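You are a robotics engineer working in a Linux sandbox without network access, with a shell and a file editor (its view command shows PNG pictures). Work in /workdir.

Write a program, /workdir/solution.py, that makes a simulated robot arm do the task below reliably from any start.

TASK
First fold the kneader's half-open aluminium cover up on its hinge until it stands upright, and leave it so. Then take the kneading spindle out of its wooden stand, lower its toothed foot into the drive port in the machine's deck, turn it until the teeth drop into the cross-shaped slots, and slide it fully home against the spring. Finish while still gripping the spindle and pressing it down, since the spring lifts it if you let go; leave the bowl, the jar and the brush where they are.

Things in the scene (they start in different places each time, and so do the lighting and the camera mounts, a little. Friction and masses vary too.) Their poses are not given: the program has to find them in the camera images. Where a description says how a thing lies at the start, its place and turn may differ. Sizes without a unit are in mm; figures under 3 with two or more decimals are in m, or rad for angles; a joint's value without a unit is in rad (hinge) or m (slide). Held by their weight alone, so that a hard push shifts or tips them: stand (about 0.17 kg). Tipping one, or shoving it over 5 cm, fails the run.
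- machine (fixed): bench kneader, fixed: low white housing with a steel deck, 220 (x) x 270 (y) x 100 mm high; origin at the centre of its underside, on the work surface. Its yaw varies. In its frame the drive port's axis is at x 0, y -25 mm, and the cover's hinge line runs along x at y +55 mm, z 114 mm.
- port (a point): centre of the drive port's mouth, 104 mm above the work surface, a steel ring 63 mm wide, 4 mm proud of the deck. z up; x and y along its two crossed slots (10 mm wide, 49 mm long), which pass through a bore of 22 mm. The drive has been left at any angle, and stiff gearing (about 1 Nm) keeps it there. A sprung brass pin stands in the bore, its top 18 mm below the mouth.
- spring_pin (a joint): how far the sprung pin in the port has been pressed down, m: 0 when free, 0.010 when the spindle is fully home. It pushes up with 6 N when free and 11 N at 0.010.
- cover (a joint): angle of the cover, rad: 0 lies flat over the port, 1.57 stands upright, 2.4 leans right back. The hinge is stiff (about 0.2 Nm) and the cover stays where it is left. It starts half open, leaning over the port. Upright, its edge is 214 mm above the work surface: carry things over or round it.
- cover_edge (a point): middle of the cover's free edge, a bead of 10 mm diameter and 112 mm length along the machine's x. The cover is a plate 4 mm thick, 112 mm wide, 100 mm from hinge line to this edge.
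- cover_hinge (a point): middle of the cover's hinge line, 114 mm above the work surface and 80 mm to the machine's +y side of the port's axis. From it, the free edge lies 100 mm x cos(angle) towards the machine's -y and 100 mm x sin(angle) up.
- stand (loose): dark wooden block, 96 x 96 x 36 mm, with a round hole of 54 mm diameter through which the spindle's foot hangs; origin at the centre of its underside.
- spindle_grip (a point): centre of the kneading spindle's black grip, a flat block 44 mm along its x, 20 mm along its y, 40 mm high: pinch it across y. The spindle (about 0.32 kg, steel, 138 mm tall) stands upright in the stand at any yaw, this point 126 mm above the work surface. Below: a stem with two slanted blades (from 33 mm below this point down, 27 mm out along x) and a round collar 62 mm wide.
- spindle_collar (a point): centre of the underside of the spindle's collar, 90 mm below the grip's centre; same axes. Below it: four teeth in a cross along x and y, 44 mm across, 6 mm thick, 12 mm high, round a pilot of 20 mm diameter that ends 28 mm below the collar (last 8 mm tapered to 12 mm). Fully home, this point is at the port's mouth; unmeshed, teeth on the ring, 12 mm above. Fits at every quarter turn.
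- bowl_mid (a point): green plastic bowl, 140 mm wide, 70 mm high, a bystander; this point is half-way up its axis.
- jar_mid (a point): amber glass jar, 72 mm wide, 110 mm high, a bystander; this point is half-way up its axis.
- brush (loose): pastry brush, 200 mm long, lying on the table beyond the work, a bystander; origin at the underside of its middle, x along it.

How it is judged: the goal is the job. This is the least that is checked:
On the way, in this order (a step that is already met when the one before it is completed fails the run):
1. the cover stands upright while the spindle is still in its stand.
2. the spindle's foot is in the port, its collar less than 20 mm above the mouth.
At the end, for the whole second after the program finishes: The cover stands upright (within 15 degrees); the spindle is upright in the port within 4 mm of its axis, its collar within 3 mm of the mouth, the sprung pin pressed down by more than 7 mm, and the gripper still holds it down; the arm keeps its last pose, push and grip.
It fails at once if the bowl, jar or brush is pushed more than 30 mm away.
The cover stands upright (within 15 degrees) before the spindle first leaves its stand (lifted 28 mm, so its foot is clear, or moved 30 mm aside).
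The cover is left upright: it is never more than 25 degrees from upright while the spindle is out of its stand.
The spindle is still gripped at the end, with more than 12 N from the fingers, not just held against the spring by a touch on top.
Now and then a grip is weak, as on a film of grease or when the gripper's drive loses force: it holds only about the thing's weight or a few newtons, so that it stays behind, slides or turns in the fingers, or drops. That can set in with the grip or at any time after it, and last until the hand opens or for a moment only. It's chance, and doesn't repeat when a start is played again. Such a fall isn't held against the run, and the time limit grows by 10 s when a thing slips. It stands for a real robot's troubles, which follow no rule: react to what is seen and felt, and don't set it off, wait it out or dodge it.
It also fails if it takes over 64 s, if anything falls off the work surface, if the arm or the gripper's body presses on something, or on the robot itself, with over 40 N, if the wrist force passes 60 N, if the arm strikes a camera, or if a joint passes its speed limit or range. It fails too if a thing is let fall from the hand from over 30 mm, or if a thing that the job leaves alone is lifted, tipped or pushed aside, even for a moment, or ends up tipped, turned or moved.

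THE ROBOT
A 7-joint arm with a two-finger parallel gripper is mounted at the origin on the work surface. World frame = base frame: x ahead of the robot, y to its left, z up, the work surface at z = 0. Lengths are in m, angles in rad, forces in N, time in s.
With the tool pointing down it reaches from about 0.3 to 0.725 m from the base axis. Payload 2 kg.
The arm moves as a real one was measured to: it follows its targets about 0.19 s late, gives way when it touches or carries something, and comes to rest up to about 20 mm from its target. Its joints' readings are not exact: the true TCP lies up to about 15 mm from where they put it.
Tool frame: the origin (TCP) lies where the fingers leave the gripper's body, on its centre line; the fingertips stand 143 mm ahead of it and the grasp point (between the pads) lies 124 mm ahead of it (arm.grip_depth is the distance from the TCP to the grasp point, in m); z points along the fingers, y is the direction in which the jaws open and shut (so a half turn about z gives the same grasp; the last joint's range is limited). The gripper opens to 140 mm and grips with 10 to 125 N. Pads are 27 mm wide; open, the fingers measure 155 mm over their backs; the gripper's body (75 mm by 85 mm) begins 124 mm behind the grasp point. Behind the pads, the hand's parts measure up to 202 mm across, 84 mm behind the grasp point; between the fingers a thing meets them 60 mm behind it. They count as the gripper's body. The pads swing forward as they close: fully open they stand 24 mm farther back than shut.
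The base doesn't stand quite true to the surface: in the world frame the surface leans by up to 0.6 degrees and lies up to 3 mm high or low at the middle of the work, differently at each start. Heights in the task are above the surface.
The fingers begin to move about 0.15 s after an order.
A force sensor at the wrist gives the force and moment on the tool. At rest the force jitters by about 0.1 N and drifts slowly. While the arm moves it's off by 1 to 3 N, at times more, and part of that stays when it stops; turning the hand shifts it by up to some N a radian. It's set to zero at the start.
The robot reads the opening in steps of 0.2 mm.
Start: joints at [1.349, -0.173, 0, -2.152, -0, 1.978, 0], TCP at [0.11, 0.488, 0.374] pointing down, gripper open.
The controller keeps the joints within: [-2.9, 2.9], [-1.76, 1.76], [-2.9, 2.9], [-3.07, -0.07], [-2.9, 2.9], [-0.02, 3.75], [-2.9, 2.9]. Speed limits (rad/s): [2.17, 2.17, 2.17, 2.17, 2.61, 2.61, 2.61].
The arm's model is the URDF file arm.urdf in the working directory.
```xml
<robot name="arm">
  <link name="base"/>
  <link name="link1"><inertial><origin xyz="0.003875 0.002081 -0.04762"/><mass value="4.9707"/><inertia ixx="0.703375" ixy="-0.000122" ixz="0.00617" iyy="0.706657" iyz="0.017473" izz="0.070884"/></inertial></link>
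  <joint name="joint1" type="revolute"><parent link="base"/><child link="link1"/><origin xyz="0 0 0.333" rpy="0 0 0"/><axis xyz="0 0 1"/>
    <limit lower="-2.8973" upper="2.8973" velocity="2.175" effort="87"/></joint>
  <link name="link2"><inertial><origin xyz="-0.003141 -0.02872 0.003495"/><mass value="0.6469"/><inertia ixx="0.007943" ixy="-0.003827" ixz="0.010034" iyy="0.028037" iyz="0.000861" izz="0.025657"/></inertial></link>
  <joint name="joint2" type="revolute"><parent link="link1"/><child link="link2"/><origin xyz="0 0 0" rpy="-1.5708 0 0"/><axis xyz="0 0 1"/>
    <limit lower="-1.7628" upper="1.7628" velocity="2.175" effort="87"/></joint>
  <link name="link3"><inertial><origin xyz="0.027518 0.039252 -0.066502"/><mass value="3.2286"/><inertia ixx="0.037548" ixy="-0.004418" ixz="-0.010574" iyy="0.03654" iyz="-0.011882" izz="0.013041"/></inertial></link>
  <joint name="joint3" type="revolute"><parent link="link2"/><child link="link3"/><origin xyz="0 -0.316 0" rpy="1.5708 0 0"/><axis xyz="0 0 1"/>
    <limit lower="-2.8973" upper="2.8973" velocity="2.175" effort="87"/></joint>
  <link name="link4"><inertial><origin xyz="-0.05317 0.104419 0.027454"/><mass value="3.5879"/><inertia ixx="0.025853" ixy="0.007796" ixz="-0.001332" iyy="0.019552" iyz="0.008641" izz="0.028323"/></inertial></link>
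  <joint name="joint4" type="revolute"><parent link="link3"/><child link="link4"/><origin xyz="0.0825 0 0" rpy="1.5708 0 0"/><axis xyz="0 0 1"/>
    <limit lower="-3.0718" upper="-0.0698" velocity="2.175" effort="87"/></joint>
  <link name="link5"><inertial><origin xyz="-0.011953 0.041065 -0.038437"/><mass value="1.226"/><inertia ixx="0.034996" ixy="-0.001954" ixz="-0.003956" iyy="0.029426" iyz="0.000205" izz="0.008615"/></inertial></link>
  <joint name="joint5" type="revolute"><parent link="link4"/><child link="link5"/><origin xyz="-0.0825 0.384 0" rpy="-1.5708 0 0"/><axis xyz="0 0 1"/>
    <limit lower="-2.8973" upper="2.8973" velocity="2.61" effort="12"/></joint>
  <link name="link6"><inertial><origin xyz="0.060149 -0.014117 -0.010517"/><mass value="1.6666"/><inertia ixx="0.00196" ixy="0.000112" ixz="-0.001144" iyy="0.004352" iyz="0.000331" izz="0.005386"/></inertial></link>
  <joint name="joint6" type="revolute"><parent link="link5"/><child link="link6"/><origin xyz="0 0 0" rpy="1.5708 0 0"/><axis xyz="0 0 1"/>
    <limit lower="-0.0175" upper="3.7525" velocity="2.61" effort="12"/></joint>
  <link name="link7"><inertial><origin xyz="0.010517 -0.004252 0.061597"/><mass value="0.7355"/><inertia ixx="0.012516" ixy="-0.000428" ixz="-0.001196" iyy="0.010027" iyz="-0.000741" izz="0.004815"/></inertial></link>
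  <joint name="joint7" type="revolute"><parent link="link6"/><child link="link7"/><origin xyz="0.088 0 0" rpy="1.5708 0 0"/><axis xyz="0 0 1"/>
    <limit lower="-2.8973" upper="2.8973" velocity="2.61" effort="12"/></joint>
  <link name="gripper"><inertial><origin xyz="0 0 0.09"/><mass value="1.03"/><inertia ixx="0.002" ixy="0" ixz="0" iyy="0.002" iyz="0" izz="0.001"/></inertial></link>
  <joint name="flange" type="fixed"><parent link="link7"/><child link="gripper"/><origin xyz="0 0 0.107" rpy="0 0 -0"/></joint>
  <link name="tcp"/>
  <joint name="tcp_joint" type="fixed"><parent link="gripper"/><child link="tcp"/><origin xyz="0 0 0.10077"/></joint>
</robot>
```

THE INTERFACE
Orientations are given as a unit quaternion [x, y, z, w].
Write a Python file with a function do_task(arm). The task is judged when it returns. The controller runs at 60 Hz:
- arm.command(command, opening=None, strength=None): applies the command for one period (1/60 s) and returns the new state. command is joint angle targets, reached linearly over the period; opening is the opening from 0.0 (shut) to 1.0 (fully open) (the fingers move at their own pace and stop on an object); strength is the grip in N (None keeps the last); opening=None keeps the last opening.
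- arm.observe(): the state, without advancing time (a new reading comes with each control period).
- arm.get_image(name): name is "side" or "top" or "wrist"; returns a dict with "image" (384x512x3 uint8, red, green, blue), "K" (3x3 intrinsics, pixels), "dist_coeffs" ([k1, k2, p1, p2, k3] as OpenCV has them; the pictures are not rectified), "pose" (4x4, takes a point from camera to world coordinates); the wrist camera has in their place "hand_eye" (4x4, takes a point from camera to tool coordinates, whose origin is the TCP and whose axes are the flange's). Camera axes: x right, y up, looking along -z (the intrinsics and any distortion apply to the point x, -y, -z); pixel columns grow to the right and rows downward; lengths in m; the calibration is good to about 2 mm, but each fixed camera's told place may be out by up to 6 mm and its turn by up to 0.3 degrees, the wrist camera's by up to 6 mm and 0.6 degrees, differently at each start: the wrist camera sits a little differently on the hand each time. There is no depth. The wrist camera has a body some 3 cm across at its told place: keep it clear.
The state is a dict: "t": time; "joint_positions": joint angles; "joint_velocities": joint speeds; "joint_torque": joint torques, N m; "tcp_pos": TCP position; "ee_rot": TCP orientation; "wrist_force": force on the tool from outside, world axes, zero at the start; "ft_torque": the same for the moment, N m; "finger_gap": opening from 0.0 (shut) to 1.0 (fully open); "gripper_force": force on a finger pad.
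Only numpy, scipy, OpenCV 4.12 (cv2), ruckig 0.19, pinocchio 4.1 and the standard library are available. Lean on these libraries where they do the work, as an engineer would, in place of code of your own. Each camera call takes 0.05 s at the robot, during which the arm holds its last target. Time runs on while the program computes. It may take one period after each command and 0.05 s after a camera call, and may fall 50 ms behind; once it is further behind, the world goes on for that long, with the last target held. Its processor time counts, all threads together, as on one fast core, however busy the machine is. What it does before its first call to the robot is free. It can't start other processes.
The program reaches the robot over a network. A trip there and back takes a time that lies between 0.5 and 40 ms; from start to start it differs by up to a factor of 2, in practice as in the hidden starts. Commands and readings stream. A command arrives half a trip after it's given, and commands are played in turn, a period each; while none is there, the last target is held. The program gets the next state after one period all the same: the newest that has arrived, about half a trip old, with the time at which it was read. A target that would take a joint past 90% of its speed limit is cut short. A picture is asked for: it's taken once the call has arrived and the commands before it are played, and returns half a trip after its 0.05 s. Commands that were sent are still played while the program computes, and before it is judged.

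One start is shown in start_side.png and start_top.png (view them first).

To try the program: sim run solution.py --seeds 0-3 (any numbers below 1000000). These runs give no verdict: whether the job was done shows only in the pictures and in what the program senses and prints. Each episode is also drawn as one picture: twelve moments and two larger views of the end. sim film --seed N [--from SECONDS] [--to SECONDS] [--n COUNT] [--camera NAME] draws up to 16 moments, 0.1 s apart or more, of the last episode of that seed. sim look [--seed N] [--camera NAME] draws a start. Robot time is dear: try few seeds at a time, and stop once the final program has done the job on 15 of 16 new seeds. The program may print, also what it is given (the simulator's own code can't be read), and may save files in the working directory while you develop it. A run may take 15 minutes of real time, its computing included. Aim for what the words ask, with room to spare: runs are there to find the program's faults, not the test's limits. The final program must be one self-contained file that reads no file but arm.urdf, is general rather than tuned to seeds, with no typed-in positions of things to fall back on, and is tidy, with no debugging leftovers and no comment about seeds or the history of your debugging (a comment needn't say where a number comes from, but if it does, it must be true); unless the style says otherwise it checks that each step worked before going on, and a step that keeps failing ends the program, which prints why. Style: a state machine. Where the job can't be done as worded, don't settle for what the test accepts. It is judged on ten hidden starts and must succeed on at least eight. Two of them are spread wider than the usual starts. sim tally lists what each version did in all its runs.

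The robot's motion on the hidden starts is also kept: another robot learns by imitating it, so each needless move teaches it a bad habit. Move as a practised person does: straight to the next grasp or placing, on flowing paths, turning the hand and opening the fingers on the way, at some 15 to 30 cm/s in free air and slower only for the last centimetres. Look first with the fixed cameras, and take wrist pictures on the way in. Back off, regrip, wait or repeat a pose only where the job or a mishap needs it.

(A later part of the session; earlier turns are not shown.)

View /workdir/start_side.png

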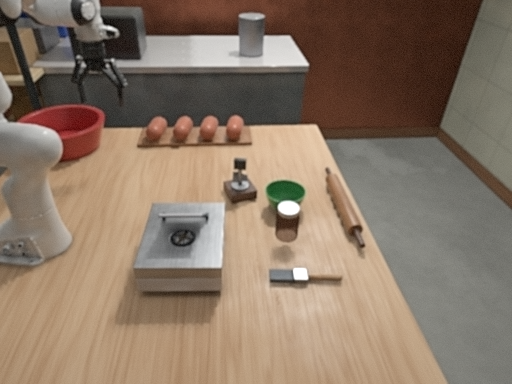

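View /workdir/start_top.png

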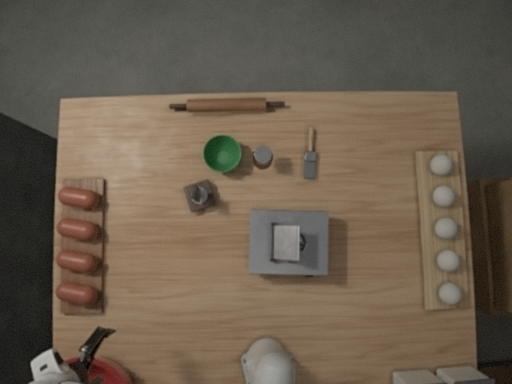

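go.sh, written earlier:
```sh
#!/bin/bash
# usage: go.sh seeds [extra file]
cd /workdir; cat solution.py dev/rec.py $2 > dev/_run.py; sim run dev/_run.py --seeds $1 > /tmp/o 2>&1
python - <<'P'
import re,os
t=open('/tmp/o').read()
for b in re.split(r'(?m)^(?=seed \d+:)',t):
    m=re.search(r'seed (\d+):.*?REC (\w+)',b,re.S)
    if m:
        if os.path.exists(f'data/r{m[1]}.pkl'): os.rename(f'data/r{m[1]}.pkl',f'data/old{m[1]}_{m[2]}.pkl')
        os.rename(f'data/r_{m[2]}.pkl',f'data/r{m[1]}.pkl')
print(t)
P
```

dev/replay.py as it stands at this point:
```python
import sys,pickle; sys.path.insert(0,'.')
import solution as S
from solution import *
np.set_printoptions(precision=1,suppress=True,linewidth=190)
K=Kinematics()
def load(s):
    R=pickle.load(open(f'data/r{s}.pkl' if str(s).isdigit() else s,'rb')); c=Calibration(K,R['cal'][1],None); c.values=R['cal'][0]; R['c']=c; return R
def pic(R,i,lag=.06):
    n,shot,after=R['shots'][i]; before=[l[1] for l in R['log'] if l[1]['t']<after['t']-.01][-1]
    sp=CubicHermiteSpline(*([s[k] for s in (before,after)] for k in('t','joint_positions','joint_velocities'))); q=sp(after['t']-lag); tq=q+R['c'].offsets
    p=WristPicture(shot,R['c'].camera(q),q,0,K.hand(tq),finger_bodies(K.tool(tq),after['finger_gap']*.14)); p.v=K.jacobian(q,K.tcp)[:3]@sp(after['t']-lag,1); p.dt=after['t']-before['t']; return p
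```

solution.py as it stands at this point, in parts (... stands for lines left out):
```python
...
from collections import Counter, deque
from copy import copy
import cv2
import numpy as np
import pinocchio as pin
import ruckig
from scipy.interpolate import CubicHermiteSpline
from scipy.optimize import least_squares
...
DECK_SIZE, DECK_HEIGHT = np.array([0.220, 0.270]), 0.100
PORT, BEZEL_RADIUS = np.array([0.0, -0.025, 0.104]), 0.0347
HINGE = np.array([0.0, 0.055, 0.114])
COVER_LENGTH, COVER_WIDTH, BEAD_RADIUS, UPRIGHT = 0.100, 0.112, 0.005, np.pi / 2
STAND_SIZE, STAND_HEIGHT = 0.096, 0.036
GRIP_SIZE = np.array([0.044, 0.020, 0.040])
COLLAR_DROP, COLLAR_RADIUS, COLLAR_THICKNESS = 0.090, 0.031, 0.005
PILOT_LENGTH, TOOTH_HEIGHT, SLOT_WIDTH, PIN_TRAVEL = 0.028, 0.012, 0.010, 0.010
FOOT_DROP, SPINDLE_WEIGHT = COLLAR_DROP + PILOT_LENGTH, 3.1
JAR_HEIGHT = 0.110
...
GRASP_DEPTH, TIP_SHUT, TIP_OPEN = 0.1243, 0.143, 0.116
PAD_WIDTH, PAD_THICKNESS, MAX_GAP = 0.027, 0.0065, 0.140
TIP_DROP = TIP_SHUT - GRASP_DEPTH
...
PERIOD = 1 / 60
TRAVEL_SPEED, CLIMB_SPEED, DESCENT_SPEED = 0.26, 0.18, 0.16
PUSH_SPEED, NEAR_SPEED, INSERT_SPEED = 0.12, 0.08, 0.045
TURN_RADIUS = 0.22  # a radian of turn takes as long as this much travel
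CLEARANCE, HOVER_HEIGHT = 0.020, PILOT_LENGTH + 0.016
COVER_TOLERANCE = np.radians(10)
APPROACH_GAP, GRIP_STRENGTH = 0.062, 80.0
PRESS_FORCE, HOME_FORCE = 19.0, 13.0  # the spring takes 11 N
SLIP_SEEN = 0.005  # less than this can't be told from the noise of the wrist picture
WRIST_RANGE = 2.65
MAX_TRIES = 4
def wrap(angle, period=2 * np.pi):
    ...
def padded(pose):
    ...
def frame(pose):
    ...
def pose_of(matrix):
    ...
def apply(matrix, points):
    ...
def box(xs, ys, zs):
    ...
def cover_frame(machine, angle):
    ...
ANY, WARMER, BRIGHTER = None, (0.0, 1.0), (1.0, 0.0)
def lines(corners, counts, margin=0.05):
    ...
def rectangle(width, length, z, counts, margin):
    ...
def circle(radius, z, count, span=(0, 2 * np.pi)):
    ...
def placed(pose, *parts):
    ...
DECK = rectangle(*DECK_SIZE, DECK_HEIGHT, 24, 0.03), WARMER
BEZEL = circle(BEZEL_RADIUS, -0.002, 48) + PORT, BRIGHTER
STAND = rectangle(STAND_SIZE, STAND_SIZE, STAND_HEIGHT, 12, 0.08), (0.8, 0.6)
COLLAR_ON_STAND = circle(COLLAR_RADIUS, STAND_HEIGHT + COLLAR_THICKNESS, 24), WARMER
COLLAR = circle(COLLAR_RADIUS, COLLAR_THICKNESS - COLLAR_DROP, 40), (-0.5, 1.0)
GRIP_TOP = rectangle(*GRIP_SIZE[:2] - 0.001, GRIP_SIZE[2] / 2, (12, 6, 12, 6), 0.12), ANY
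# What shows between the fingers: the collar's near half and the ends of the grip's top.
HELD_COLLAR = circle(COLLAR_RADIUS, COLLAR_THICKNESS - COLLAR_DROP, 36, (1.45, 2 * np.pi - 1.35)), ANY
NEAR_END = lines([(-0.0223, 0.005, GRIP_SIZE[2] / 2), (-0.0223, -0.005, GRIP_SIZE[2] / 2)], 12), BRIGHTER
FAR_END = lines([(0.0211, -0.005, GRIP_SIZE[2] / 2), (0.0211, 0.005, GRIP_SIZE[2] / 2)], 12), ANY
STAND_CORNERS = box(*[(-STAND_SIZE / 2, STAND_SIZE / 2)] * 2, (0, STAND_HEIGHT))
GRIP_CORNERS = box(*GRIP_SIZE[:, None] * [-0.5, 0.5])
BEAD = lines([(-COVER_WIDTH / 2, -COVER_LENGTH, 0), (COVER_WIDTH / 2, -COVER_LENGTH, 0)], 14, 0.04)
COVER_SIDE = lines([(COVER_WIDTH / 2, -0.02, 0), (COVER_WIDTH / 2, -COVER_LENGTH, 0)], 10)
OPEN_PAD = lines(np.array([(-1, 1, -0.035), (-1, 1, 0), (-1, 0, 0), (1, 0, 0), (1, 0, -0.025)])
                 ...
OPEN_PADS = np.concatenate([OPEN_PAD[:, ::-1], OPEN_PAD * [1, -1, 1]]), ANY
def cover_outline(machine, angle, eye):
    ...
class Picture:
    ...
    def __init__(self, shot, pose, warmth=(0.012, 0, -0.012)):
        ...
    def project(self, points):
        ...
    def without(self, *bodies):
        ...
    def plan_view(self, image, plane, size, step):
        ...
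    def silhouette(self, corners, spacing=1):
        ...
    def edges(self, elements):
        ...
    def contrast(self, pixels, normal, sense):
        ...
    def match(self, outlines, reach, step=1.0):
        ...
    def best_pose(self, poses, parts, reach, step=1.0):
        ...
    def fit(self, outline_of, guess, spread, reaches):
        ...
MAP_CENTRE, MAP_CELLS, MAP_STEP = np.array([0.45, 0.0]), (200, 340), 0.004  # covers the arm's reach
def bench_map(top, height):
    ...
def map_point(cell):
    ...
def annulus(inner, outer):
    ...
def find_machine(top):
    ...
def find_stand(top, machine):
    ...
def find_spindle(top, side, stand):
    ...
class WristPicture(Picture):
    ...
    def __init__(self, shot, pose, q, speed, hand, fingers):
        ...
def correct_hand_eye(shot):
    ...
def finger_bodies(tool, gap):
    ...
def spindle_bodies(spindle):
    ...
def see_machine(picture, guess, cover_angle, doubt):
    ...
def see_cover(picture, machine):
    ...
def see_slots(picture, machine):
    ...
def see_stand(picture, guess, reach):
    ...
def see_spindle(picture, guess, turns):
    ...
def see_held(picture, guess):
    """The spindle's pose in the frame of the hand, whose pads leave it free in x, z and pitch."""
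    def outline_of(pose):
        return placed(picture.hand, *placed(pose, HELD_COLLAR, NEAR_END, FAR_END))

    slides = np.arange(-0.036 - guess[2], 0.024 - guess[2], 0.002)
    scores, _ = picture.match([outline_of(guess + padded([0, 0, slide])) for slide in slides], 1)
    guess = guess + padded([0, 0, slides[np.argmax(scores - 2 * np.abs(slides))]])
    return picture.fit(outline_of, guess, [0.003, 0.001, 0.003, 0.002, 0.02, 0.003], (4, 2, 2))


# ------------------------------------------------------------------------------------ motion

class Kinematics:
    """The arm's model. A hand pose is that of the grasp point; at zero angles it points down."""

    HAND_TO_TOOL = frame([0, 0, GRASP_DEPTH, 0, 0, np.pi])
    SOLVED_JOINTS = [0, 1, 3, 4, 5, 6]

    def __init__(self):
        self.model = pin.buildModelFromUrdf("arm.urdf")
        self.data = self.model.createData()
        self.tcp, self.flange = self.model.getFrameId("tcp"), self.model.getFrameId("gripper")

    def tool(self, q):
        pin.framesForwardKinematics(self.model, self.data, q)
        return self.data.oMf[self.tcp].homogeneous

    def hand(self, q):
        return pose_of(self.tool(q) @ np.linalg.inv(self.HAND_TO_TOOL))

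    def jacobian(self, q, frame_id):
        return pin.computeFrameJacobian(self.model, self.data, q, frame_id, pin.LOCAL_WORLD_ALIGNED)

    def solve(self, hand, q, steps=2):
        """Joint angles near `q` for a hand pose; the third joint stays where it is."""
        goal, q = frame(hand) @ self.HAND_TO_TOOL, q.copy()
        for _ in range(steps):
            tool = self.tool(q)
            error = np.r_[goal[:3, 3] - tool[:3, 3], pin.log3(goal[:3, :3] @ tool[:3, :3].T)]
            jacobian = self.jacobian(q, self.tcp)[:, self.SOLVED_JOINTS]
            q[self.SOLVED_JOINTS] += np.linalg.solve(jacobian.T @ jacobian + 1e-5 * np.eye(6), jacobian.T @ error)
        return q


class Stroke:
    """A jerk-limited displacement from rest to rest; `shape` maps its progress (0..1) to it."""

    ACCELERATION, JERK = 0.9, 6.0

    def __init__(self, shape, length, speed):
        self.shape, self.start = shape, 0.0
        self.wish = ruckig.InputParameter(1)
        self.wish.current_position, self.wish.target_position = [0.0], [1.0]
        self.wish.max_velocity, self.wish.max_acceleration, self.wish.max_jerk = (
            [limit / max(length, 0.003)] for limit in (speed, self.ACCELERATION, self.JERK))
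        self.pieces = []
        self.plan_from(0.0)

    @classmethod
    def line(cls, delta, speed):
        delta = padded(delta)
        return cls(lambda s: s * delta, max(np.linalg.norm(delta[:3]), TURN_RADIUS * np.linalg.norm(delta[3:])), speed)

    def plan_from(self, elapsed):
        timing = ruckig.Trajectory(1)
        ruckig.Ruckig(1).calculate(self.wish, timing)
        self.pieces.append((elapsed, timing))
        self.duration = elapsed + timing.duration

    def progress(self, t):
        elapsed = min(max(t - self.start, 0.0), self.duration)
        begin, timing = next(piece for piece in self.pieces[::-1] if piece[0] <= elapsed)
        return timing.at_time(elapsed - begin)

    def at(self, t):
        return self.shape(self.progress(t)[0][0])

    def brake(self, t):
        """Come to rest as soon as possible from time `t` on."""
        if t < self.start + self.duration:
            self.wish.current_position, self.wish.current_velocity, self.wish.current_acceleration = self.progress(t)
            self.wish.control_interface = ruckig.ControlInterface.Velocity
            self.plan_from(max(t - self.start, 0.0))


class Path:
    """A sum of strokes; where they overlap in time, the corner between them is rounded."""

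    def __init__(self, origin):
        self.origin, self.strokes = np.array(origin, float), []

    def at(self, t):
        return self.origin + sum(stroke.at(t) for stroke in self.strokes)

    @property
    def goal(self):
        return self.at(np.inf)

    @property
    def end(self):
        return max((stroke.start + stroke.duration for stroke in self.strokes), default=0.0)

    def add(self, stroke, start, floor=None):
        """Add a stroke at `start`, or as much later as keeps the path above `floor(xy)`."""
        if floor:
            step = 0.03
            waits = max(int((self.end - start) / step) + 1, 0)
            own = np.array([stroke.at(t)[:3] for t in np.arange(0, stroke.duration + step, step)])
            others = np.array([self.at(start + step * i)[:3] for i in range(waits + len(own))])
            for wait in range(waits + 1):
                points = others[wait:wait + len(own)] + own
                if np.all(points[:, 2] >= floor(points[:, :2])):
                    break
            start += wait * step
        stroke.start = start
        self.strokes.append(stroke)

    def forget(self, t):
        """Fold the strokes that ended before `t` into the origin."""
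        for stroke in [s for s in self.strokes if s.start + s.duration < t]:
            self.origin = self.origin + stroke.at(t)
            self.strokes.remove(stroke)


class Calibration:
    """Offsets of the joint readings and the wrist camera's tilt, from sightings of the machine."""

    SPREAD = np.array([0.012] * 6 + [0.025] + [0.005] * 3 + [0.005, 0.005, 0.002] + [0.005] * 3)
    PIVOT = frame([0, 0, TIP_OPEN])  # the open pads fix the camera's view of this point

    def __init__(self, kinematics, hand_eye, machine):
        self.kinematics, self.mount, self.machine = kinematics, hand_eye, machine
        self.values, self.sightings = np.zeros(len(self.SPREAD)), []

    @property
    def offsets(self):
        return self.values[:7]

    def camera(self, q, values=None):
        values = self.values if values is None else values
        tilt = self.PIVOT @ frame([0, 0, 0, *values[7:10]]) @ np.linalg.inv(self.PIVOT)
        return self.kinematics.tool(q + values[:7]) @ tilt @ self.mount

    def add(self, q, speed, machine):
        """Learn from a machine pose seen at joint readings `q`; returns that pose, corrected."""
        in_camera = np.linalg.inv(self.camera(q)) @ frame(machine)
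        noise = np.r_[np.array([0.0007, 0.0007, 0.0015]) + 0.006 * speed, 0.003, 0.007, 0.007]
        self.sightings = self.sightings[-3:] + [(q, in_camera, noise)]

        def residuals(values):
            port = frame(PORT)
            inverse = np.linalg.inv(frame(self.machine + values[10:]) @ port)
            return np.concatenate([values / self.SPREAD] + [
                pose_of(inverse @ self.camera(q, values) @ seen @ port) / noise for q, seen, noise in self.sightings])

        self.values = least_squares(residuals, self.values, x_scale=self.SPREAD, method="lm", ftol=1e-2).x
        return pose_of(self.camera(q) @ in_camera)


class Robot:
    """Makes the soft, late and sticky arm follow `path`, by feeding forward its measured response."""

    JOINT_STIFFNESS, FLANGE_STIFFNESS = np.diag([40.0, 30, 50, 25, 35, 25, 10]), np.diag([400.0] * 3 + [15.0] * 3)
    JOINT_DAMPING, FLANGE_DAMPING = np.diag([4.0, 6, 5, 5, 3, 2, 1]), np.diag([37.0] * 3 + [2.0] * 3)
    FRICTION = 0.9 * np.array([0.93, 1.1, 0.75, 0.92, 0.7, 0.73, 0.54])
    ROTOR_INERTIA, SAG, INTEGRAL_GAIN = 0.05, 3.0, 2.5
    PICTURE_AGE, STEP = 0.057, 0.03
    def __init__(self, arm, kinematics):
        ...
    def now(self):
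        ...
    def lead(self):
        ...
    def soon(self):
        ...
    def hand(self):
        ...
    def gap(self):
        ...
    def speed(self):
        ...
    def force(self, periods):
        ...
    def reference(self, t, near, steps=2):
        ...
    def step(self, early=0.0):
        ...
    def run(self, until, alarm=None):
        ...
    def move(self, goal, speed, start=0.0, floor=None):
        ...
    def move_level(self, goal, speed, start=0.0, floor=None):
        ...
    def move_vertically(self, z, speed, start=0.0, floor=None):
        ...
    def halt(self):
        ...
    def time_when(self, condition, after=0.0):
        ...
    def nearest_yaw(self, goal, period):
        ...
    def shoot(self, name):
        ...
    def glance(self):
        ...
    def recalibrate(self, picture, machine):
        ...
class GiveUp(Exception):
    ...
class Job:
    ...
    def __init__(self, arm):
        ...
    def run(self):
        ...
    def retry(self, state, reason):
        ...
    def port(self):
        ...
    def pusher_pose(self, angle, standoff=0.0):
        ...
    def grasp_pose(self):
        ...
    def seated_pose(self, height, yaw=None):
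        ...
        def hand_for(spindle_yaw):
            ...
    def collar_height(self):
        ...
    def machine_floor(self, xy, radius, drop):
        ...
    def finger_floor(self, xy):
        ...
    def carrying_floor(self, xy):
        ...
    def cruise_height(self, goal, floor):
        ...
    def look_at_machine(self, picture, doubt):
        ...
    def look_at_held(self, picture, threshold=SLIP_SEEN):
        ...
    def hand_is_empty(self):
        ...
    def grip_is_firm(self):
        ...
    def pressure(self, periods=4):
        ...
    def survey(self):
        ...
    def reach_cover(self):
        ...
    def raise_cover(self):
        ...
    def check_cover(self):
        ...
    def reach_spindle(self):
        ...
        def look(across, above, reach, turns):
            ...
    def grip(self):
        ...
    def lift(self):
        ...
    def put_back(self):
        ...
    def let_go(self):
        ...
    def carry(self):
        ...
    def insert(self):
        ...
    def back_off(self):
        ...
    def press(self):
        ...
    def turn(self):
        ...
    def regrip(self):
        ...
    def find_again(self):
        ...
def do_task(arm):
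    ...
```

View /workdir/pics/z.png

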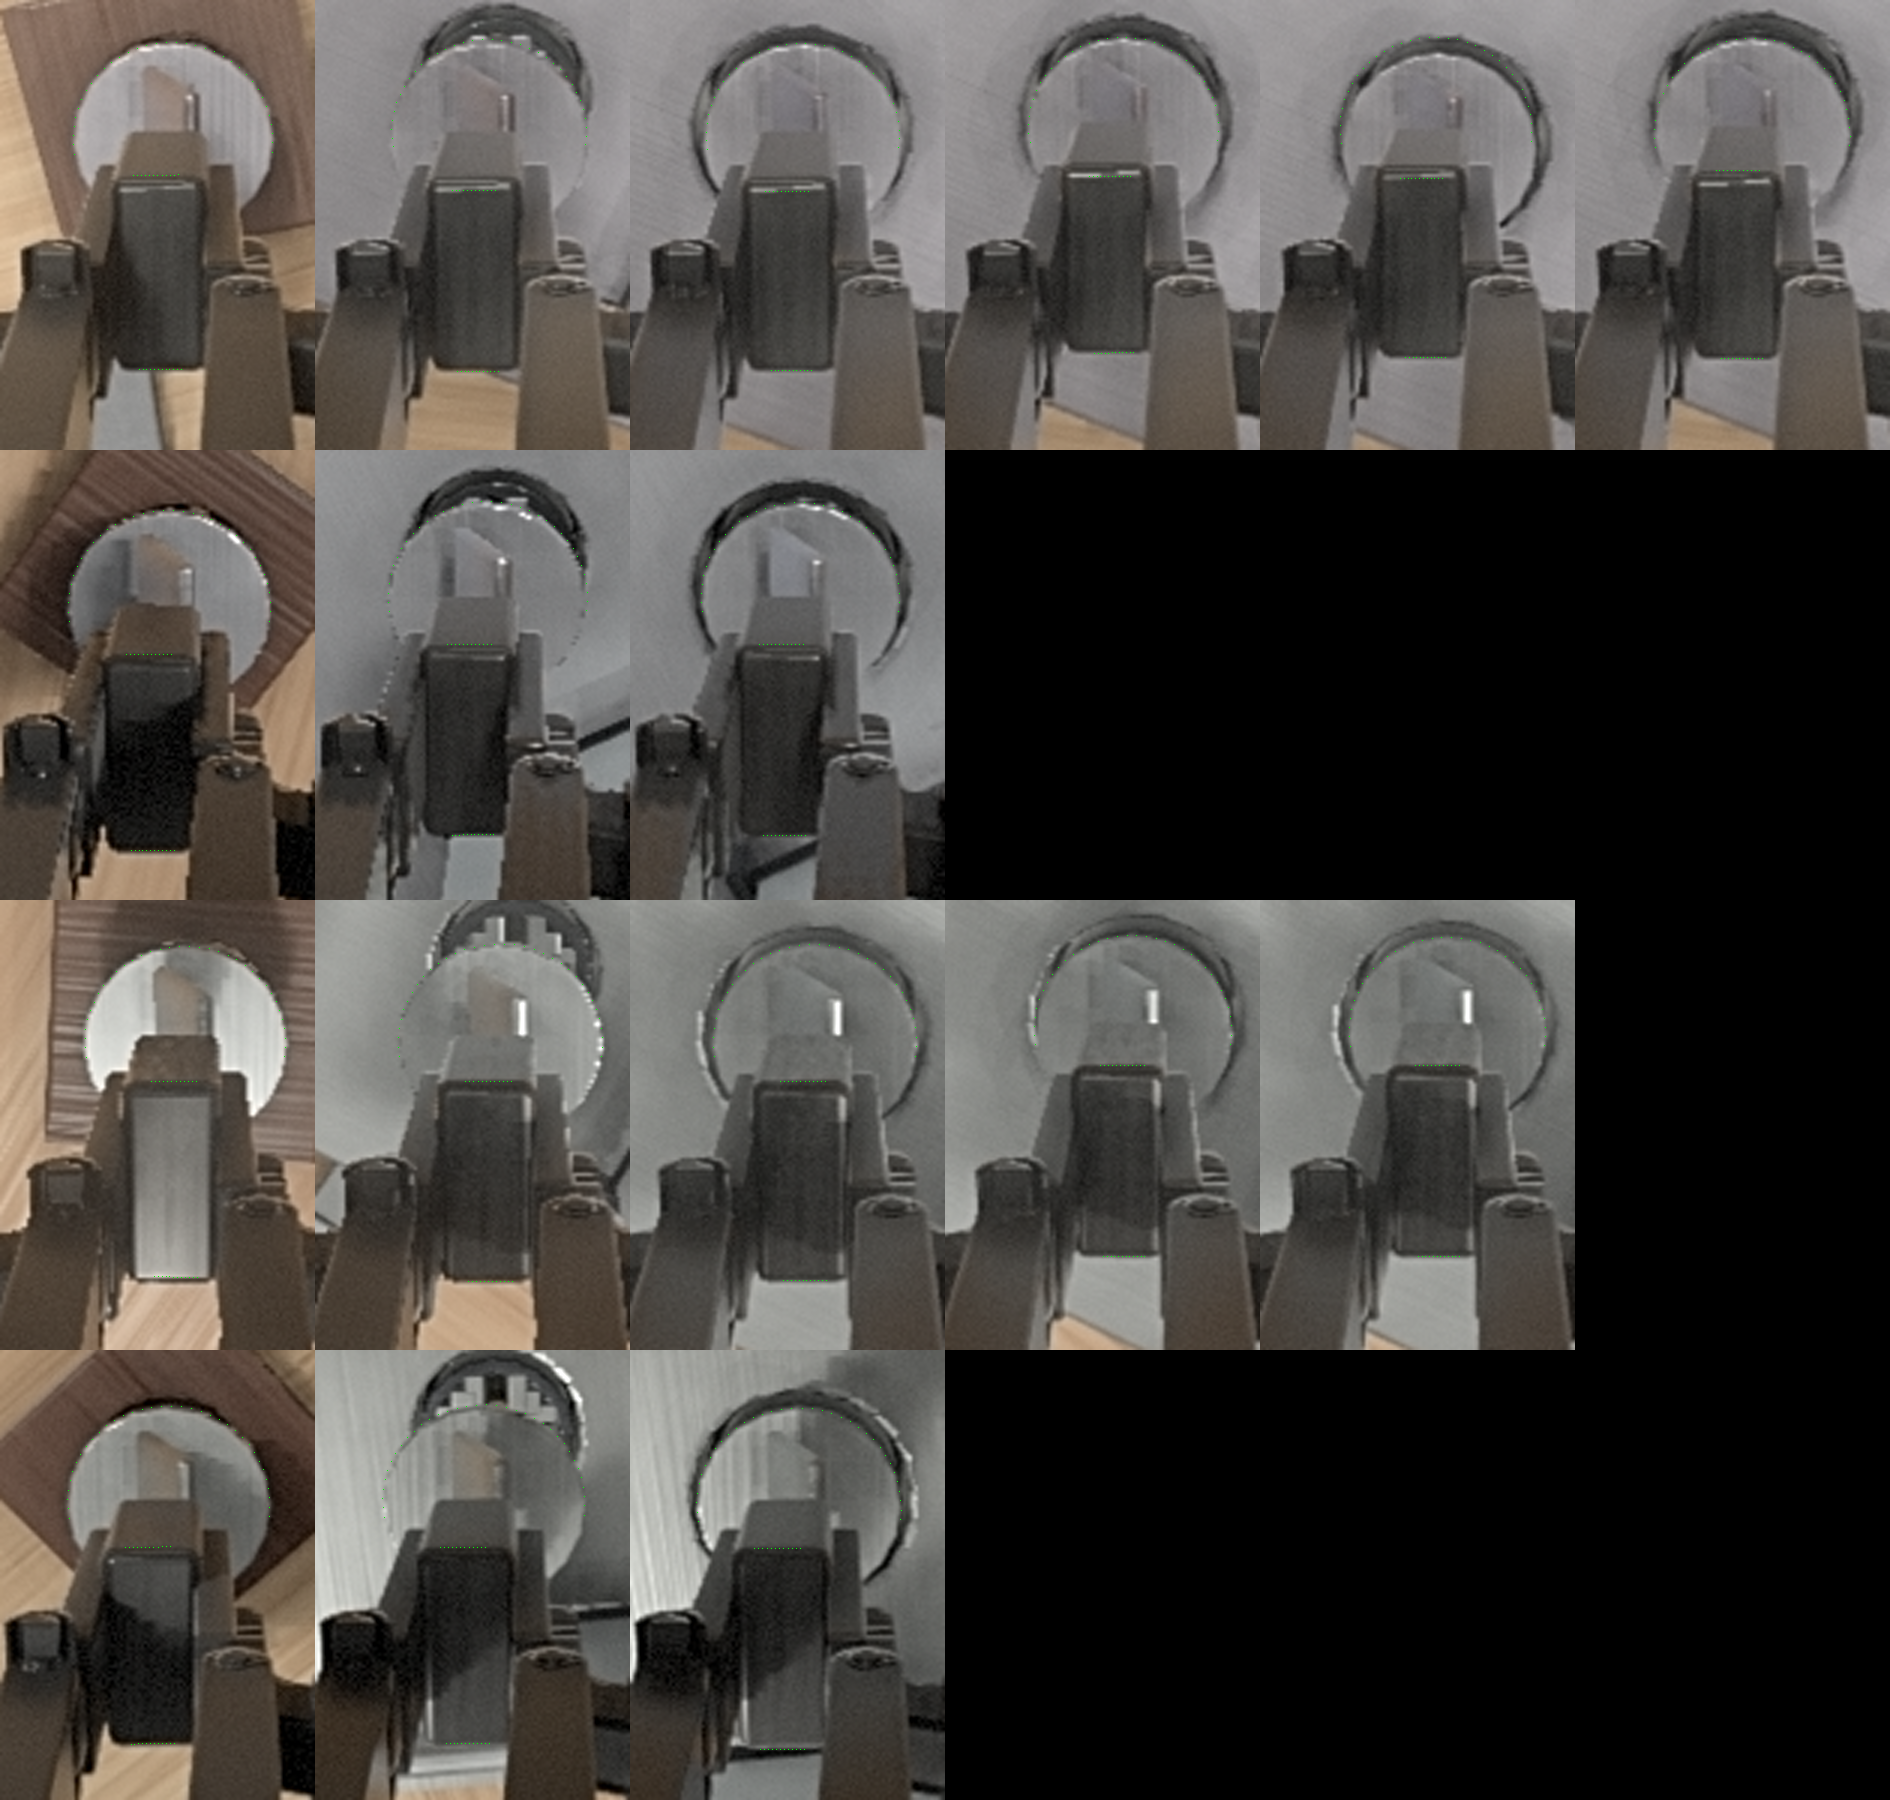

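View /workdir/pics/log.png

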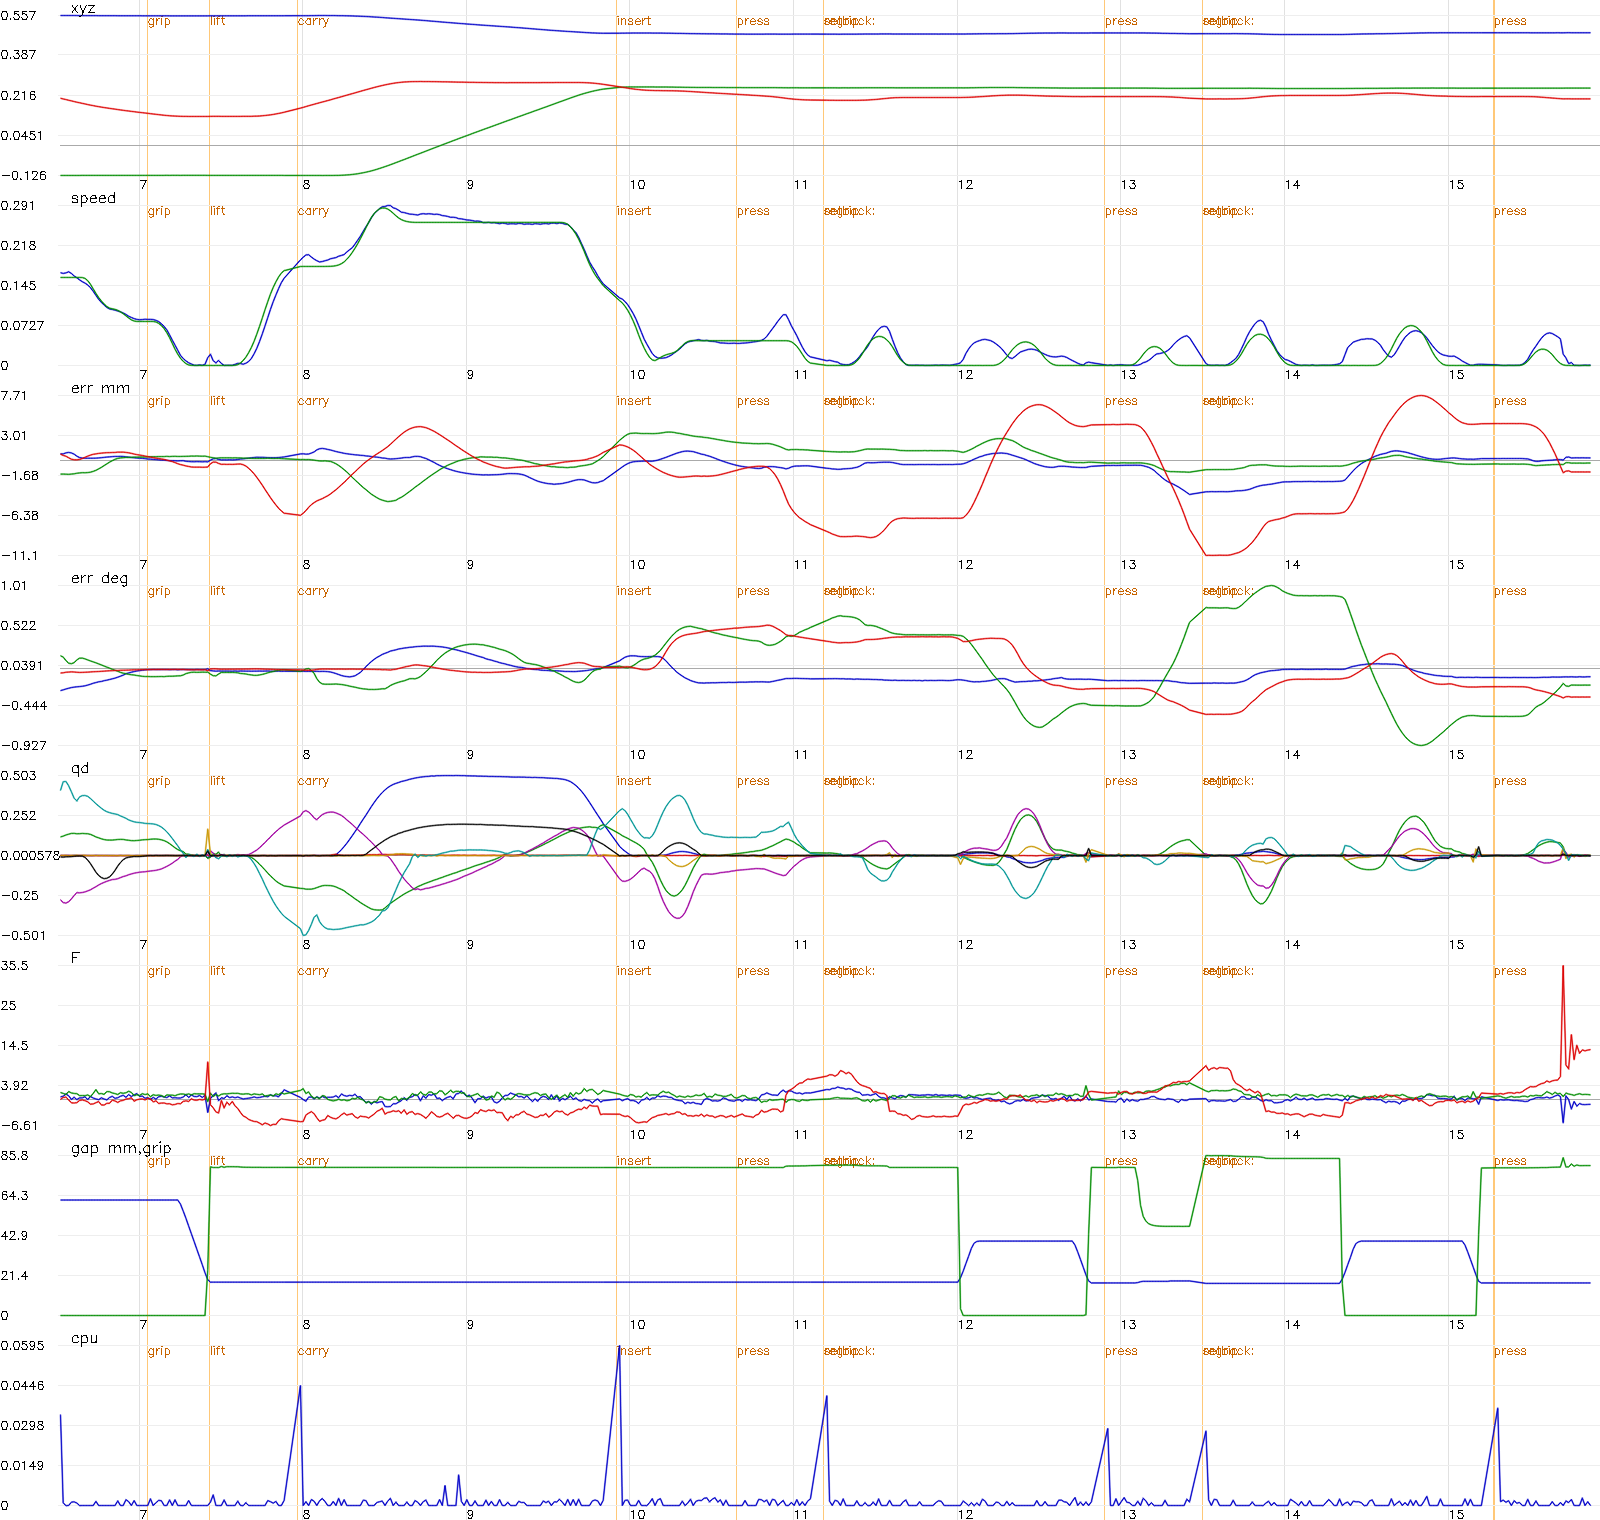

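```bash
cd /workdir; cat > dev/events.py <<'E'
import pickle,numpy as np,sys
np.set_printoptions(precision=1,suppress=True,linewidth=220)
for s in sys.argv[1:]:
    R=pickle.load(open(f'data/r{s}.pkl','rb')); L=R['log']; g=lambda k:np.array([l[1][k] for l in L]); t=g('t'); f=g('gripper_force'); gap=g('finger_gap')*140; F=g('wrist_force')[:,2]
    on=np.array([l[2]==0 for l in L])&(np.maximum.accumulate(f)>60)
    odd=on&(f<70)&(gap<21); odd[1:]&=on[:-1]
    idx=np.flatnonzero(odd)
    if len(idx)>3:
        a,b=idx[0]-3,min(idx[-1]+5,idx[0]+45); print(s,'gripped',t[np.argmax(f>60)],'from',t[idx[0]],'to',t[idx[-1]]); print(f[a:b]);print(gap[a:b]);print(F[a:b])
E
python dev/events.py 0 1 2 3 4 5 6 7 8 9
python - <<'E'
s=open('solution.py').read()
def rep(a,b,n=1):
    global s
    assert s.count(a)>=1,a
    s=s.replace(a,b)
rep("(1.45, 2 * np.pi - 1.35)), ANY","(1.45, 2 * np.pi - 1.35)), (-1.0, 0.5)")
rep("GRIP_SIZE[2] / 2)], 12), BRIGHTER","GRIP_SIZE[2] / 2)], 6), BRIGHTER")
rep("[0.003, 0.001, 0.003, 0.002, 0.02, 0.003], (4, 2, 2))","[0.0004, 0.001, 0.003, 0.002, 0.015, 0.003], (3, 2, 1.6))")
rep("0.057, 0.03","0.054, 0.03")
open('solution.py','w').write(s)
E
cat > dev/t6.py <<'E'
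import sys,re; sys.path.insert(0,'dev')
from replay import *
for s in sys.argv[1:]:
    R=load(s); l=[o for o in R['out'] if 'DBG grip' in o][0]; h=np.array(l[l.index('[')+1:-1].split(),float)/1e3; print('seed',s,h*1e3)
    for i in range(7,min(len(R['shots']),10)):
        p=pic(R,i,.054); hh,q=see_held(p,h); print('  ',hh*1e3,round(q,2),'foot',apply(frame(hh),[0,0,-.118])*1e3)
        if i==7:h=hh
E
python dev/t6.py 4 5 6 7 8 9
```

```text
4 gripped 7.4333 from 12.8 to 15.1833
[ 0.   0.   0.3 43.6 79.4 79.3 79.3 79.3 79.3 79.4 79.4 79.4 79.4 79.4 79.4 79.4 72.3 59.2 53.2 50.5 49.2 48.6 48.2 48.  47.9 47.8 47.8 47.8 47.8 47.8 47.8 47.8 47.8 47.8 47.8 47.8 85.8 85.7 85.6 85.7 85.7 85.7 85.7
 85.7 85.7 85.7 85.5 85.4]
[30.1 25.9 21.8 18.5 17.4 17.4 17.4 17.4 17.4 17.4 17.4 17.4 17.4 17.4 17.4 17.4 17.7 18.1 18.3 18.3 18.3 18.3 18.3 18.3 18.3 18.3 18.3 18.3 18.5 18.5 18.5 18.5 18.5 18.5 18.5 18.5 17.2 17.2 17.2 17.2 17.2 17.2 17.2
 17.2 17.2 17.2 17.2 17.2]
[0.1 0.2 1.  2.2 2.4 1.9 2.  2.  2.1 1.7 2.1 2.3 2.3 1.9 1.7 1.9 2.3 2.2 1.8 1.9 2.2 2.2 2.2 2.2 2.6 3.1 3.8 3.8 4.2 4.7 4.6 5.  4.8 5.  5.  5.1 9.1 7.9 8.4 8.6 8.2 8.6 8.6 8.5 8.4 7.8 5.5 4.5]
8 gripped 8.1 from 10.0083 to 10.0917
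[78.  78.  78.  48.6 37.6 32.8 30.5 29.1 27.6 85.1 84.1 84.1 84.1]
[17.9 17.9 17.9 18.7 19.  19.2 19.2 19.2 19.2 17.2 17.2 17.2 17.2]
[-3.2 -3.4 -3.9 -3.2 -3.2 -3.7 -3.3 -2.5 -2.5 -6.  -2.9 -2.5 -3.4]
seed 4 [ 0.  -0.   2.3 -0.   2.   0. ]
   [-0.1 -0.4  0.9 -0.   0.2 -0.1] 1.0 foot [  -0.1   -0.5 -117.1]
   [-0.3 -0.4  1.5 -0.1  3.6 -0. ] 0.76 foot [  -0.7   -0.4 -116.5]
   [ 0.  -0.6  0.9 -0.1 -2.  -0.2] 1.0 foot [   0.3   -0.6 -117.1]
seed 5 [ -0.2   0.    1.5   0.  -12.9  -0. ]
   [-0.   0.1  2.4  0.1 -0.  -0.3] 0.93 foot [  -0.     0.  -115.6]
   [ 0.  -0.2  2.2  0.1  1.5 -0.3] 0.78 foot [  -0.2   -0.2 -115.8]
   [ 0.3 -0.2  1.6  0.  -4.5 -0.4] 0.93 foot [   0.9   -0.3 -116.4]
seed 6 [ -0.3   0.    1.9  -0.  -12.3   0. ]
   [ 0.1  0.8  0.8  0.  -8.3  0.5] 0.98 foot [   1.1    0.9 -117.2]
   [0.4 0.3 0.3 0.  0.2 0.2] 0.69 foot [   0.3    0.4 -117.7]
   [ 0.5  0.7  0.2 -0.  -7.   0.6] 1.0 foot [   1.3    0.8 -117.8]
seed 7 [ 0.2  0.   2.1 -0.  -9.7 -0. ]
   [ 0.6 -0.1  1.5  0.  -4.7  0.1] 1.0 foot [   1.2   -0.1 -116.5]
   [  0.3  -0.4   5.6   0.1 -22.1  -0.3] 0.69 foot [   3.    -0.5 -112.4]
   [ 0.6  0.   3.7  0.1 -7.7  0.1] 1.0 foot [   1.5    0.1 -114.3]
seed 8 [ 0.2 -0.   2.1  0.  -9.8  0. ]
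   [ 0.7  0.6  3.7 -0.  -7.6  0.4] 1.0 foot [   1.6    0.6 -114.3]
   [ 0.9  1.2 -3.5  0.  10.5  0.9] 0.76 foot [  -0.3    1.4 -121.5]
   [ 1.   0.6 -3.5 -0.   8.1  0.4] 1.0 foot [   0.     0.6 -121.5]
seed 9 [-0.1  0.   2.4 -0.   4.8  0. ]
   [-0.3  0.3 -2.7  0.  -3.8  0.2] 1.0 foot [   0.2    0.4 -120.7]
   [-0.9  0.8  0.2  0.  -1.9  0.6] 0.8 foot [  -0.7    0.9 -117.8]
   [-0.9  0.3 -0.2  0.  -0.   0.2] 1.0 foot [  -0.9    0.4 -118.2]
```

```bash
cd /workdir; cat > dev/drop.py <<'E'
_T={}
def tamper(job,q,o,st):
    rb=job.robot
    if 'frac' not in _T and job.machine is not None and job.stand is not None: _T['frac']=FRAC(job)
    if 't0' not in _T and any(' carry' in x for x in _R['out']):
        h=rb.hand; d=np.linalg.norm(job.port[:2]-job.spindle[:2])
        if np.linalg.norm(h[:2]-job.spindle[:2])/d>=_T['frac']-.03/d: _T['t0']=rb.now; print('STAGED DROP',_T['frac'],h)
    if 't0' in _T and rb.now<_T['t0']+.2: o=.17
    return q,o,st
def FRAC(job): return [.15,.45,.75,.95][int(job.stand[3]*1000)%4]
E
dev/go.sh 10-15 dev/drop.py | grep -v "DBG\|reach_\|_cover\|survey"; python - <<'E'
import pickle,cv2,numpy as np
rows=[]
for s in range(10,16):
    R=pickle.load(open(f'/workdir/data/r{s}.pkl','rb')); S=R['shots'][-3:]
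    rows.append(np.hstack([cv2.resize(S[0][1]['image'][100:292,130:386,::-1],None,fx=2,fy=2,interpolation=cv2.INTER_CUBIC),cv2.resize(S[1][1]['image'][130:322,110:366,::-1],None,fx=2,fy=2,interpolation=cv2.INTER_CUBIC)]))
cv2.imwrite('/workdir/pics/z.png',np.vstack([np.hstack(rows[i:i+2]) for i in (0,2,4)]))
E
```

View /workdir/pics/z.png

```text
seed 10: ran (12.93 s, 0.05 s of it while the program computed)
  peaks (forces smoothed over 0.04 s; joint_speed as a share of its limit): {'wrist_N': 10.45, 'joint_speed': 0.44}
  printed:
     7.13 s  grip
     7.52 s  lift
     8.07 s  carry
    STAGED DROP 0.95 [ 0.4737  0.0468  0.2721  0.2326  0.0028 -0.0009]
     9.53 s  insert
     9.82 s  setback: the spindle fell from the fingers
     9.82 s  find_again
    11.62 s  giving up: lost
    REC 64b18a76
seed 11: ran (13.19 s, 0.05 s of it while the program computed)
  peaks (forces smoothed over 0.04 s; joint_speed as a share of its limit): {'wrist_N': 6.21, 'joint_speed': 0.41}
  printed:
     7.87 s  grip
     8.25 s  lift
     8.80 s  carry
    STAGED DROP 0.45 [ 0.445  -0.1577  0.2737 -0.2374  0.0017 -0.0008]
    10.12 s  setback: the spindle fell from the fingers
    10.12 s  find_again
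    11.88 s  giving up: lost
    REC 4cad60ae
seed 12: ran (14.0 s, 0.14 s of it while the program computed)
  peaks (forces smoothed over 0.04 s; joint_speed as a share of its limit): {'wrist_N': 5.81, 'joint_speed': 0.43}
  printed:
     8.82 s  grip
     9.21 s  lift
     9.77 s  carry
    STAGED DROP 0.15 [ 0.5221  0.2348  0.2668  1.5055  0.0007 -0.0018]
    10.80 s  setback: the spindle fell from the fingers
    10.80 s  find_again
    12.60 s  giving up: lost
    REC aafd4188
seed 13: ran (14.52 s, 0.14 s of it while the program computed)
  peaks (forces smoothed over 0.04 s; joint_speed as a share of its limit): {'wrist_N': 5.44, 'joint_speed': 0.4}
  printed:
     9.29 s  grip
     9.68 s  lift
    10.23 s  carry
    STAGED DROP 0.15 [ 0.5466  0.2023  0.2785  1.4623  0.0001 -0.0005]
    11.32 s  setback: the spindle fell from the fingers
    11.32 s  find_again
    13.12 s  giving up: lost
    REC 656d1bb6
seed 14: ran (16.34 s, 0.06 s of it while the program computed)
  peaks (forces smoothed over 0.04 s; joint_speed as a share of its limit): {'wrist_N': 5.93, 'joint_speed': 0.51}
  printed:
     9.64 s  grip
    10.03 s  lift
    10.57 s  carry
    STAGED DROP 0.95 [ 0.5955 -0.2626  0.3618  0.6363  0.0002  0.0004]
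    13.26 s  setback: the spindle fell from the fingers
    13.26 s  find_again
    15.03 s  giving up: lost
    REC db2e3a98
seed 15: ran (14.75 s, 0.07 s of it while the program computed)
  peaks (forces smoothed over 0.04 s; joint_speed as a share of its limit): {'wrist_N': 6.1, 'joint_speed': 0.32}
  printed:
     8.32 s  grip
     8.69 s  lift
     9.22 s  carry
    STAGED DROP 0.95 [0.4932 0.0443 0.2706 0.2878 0.0045 0.002 ]
    11.42 s  insert
    11.68 s  setback: the spindle fell from the fingers
    11.68 s  find_again
    13.44 s  giving up: lost
    REC b2daa56e
seed 10 drawn, picture: /workdir/pics/film_34_10.png
seed 11 drawn, picture: /workdir/pics/film_34_11.png
seed 12 drawn, picture: /workdir/pics/film_34_12.png
seed 13 drawn, picture: /workdir/pics/film_34_13.png
seed 14 drawn, picture: /workdir/pics/film_34_14.png
seed 15 drawn, picture: /workdir/pics/film_34_15.png
6 run
```

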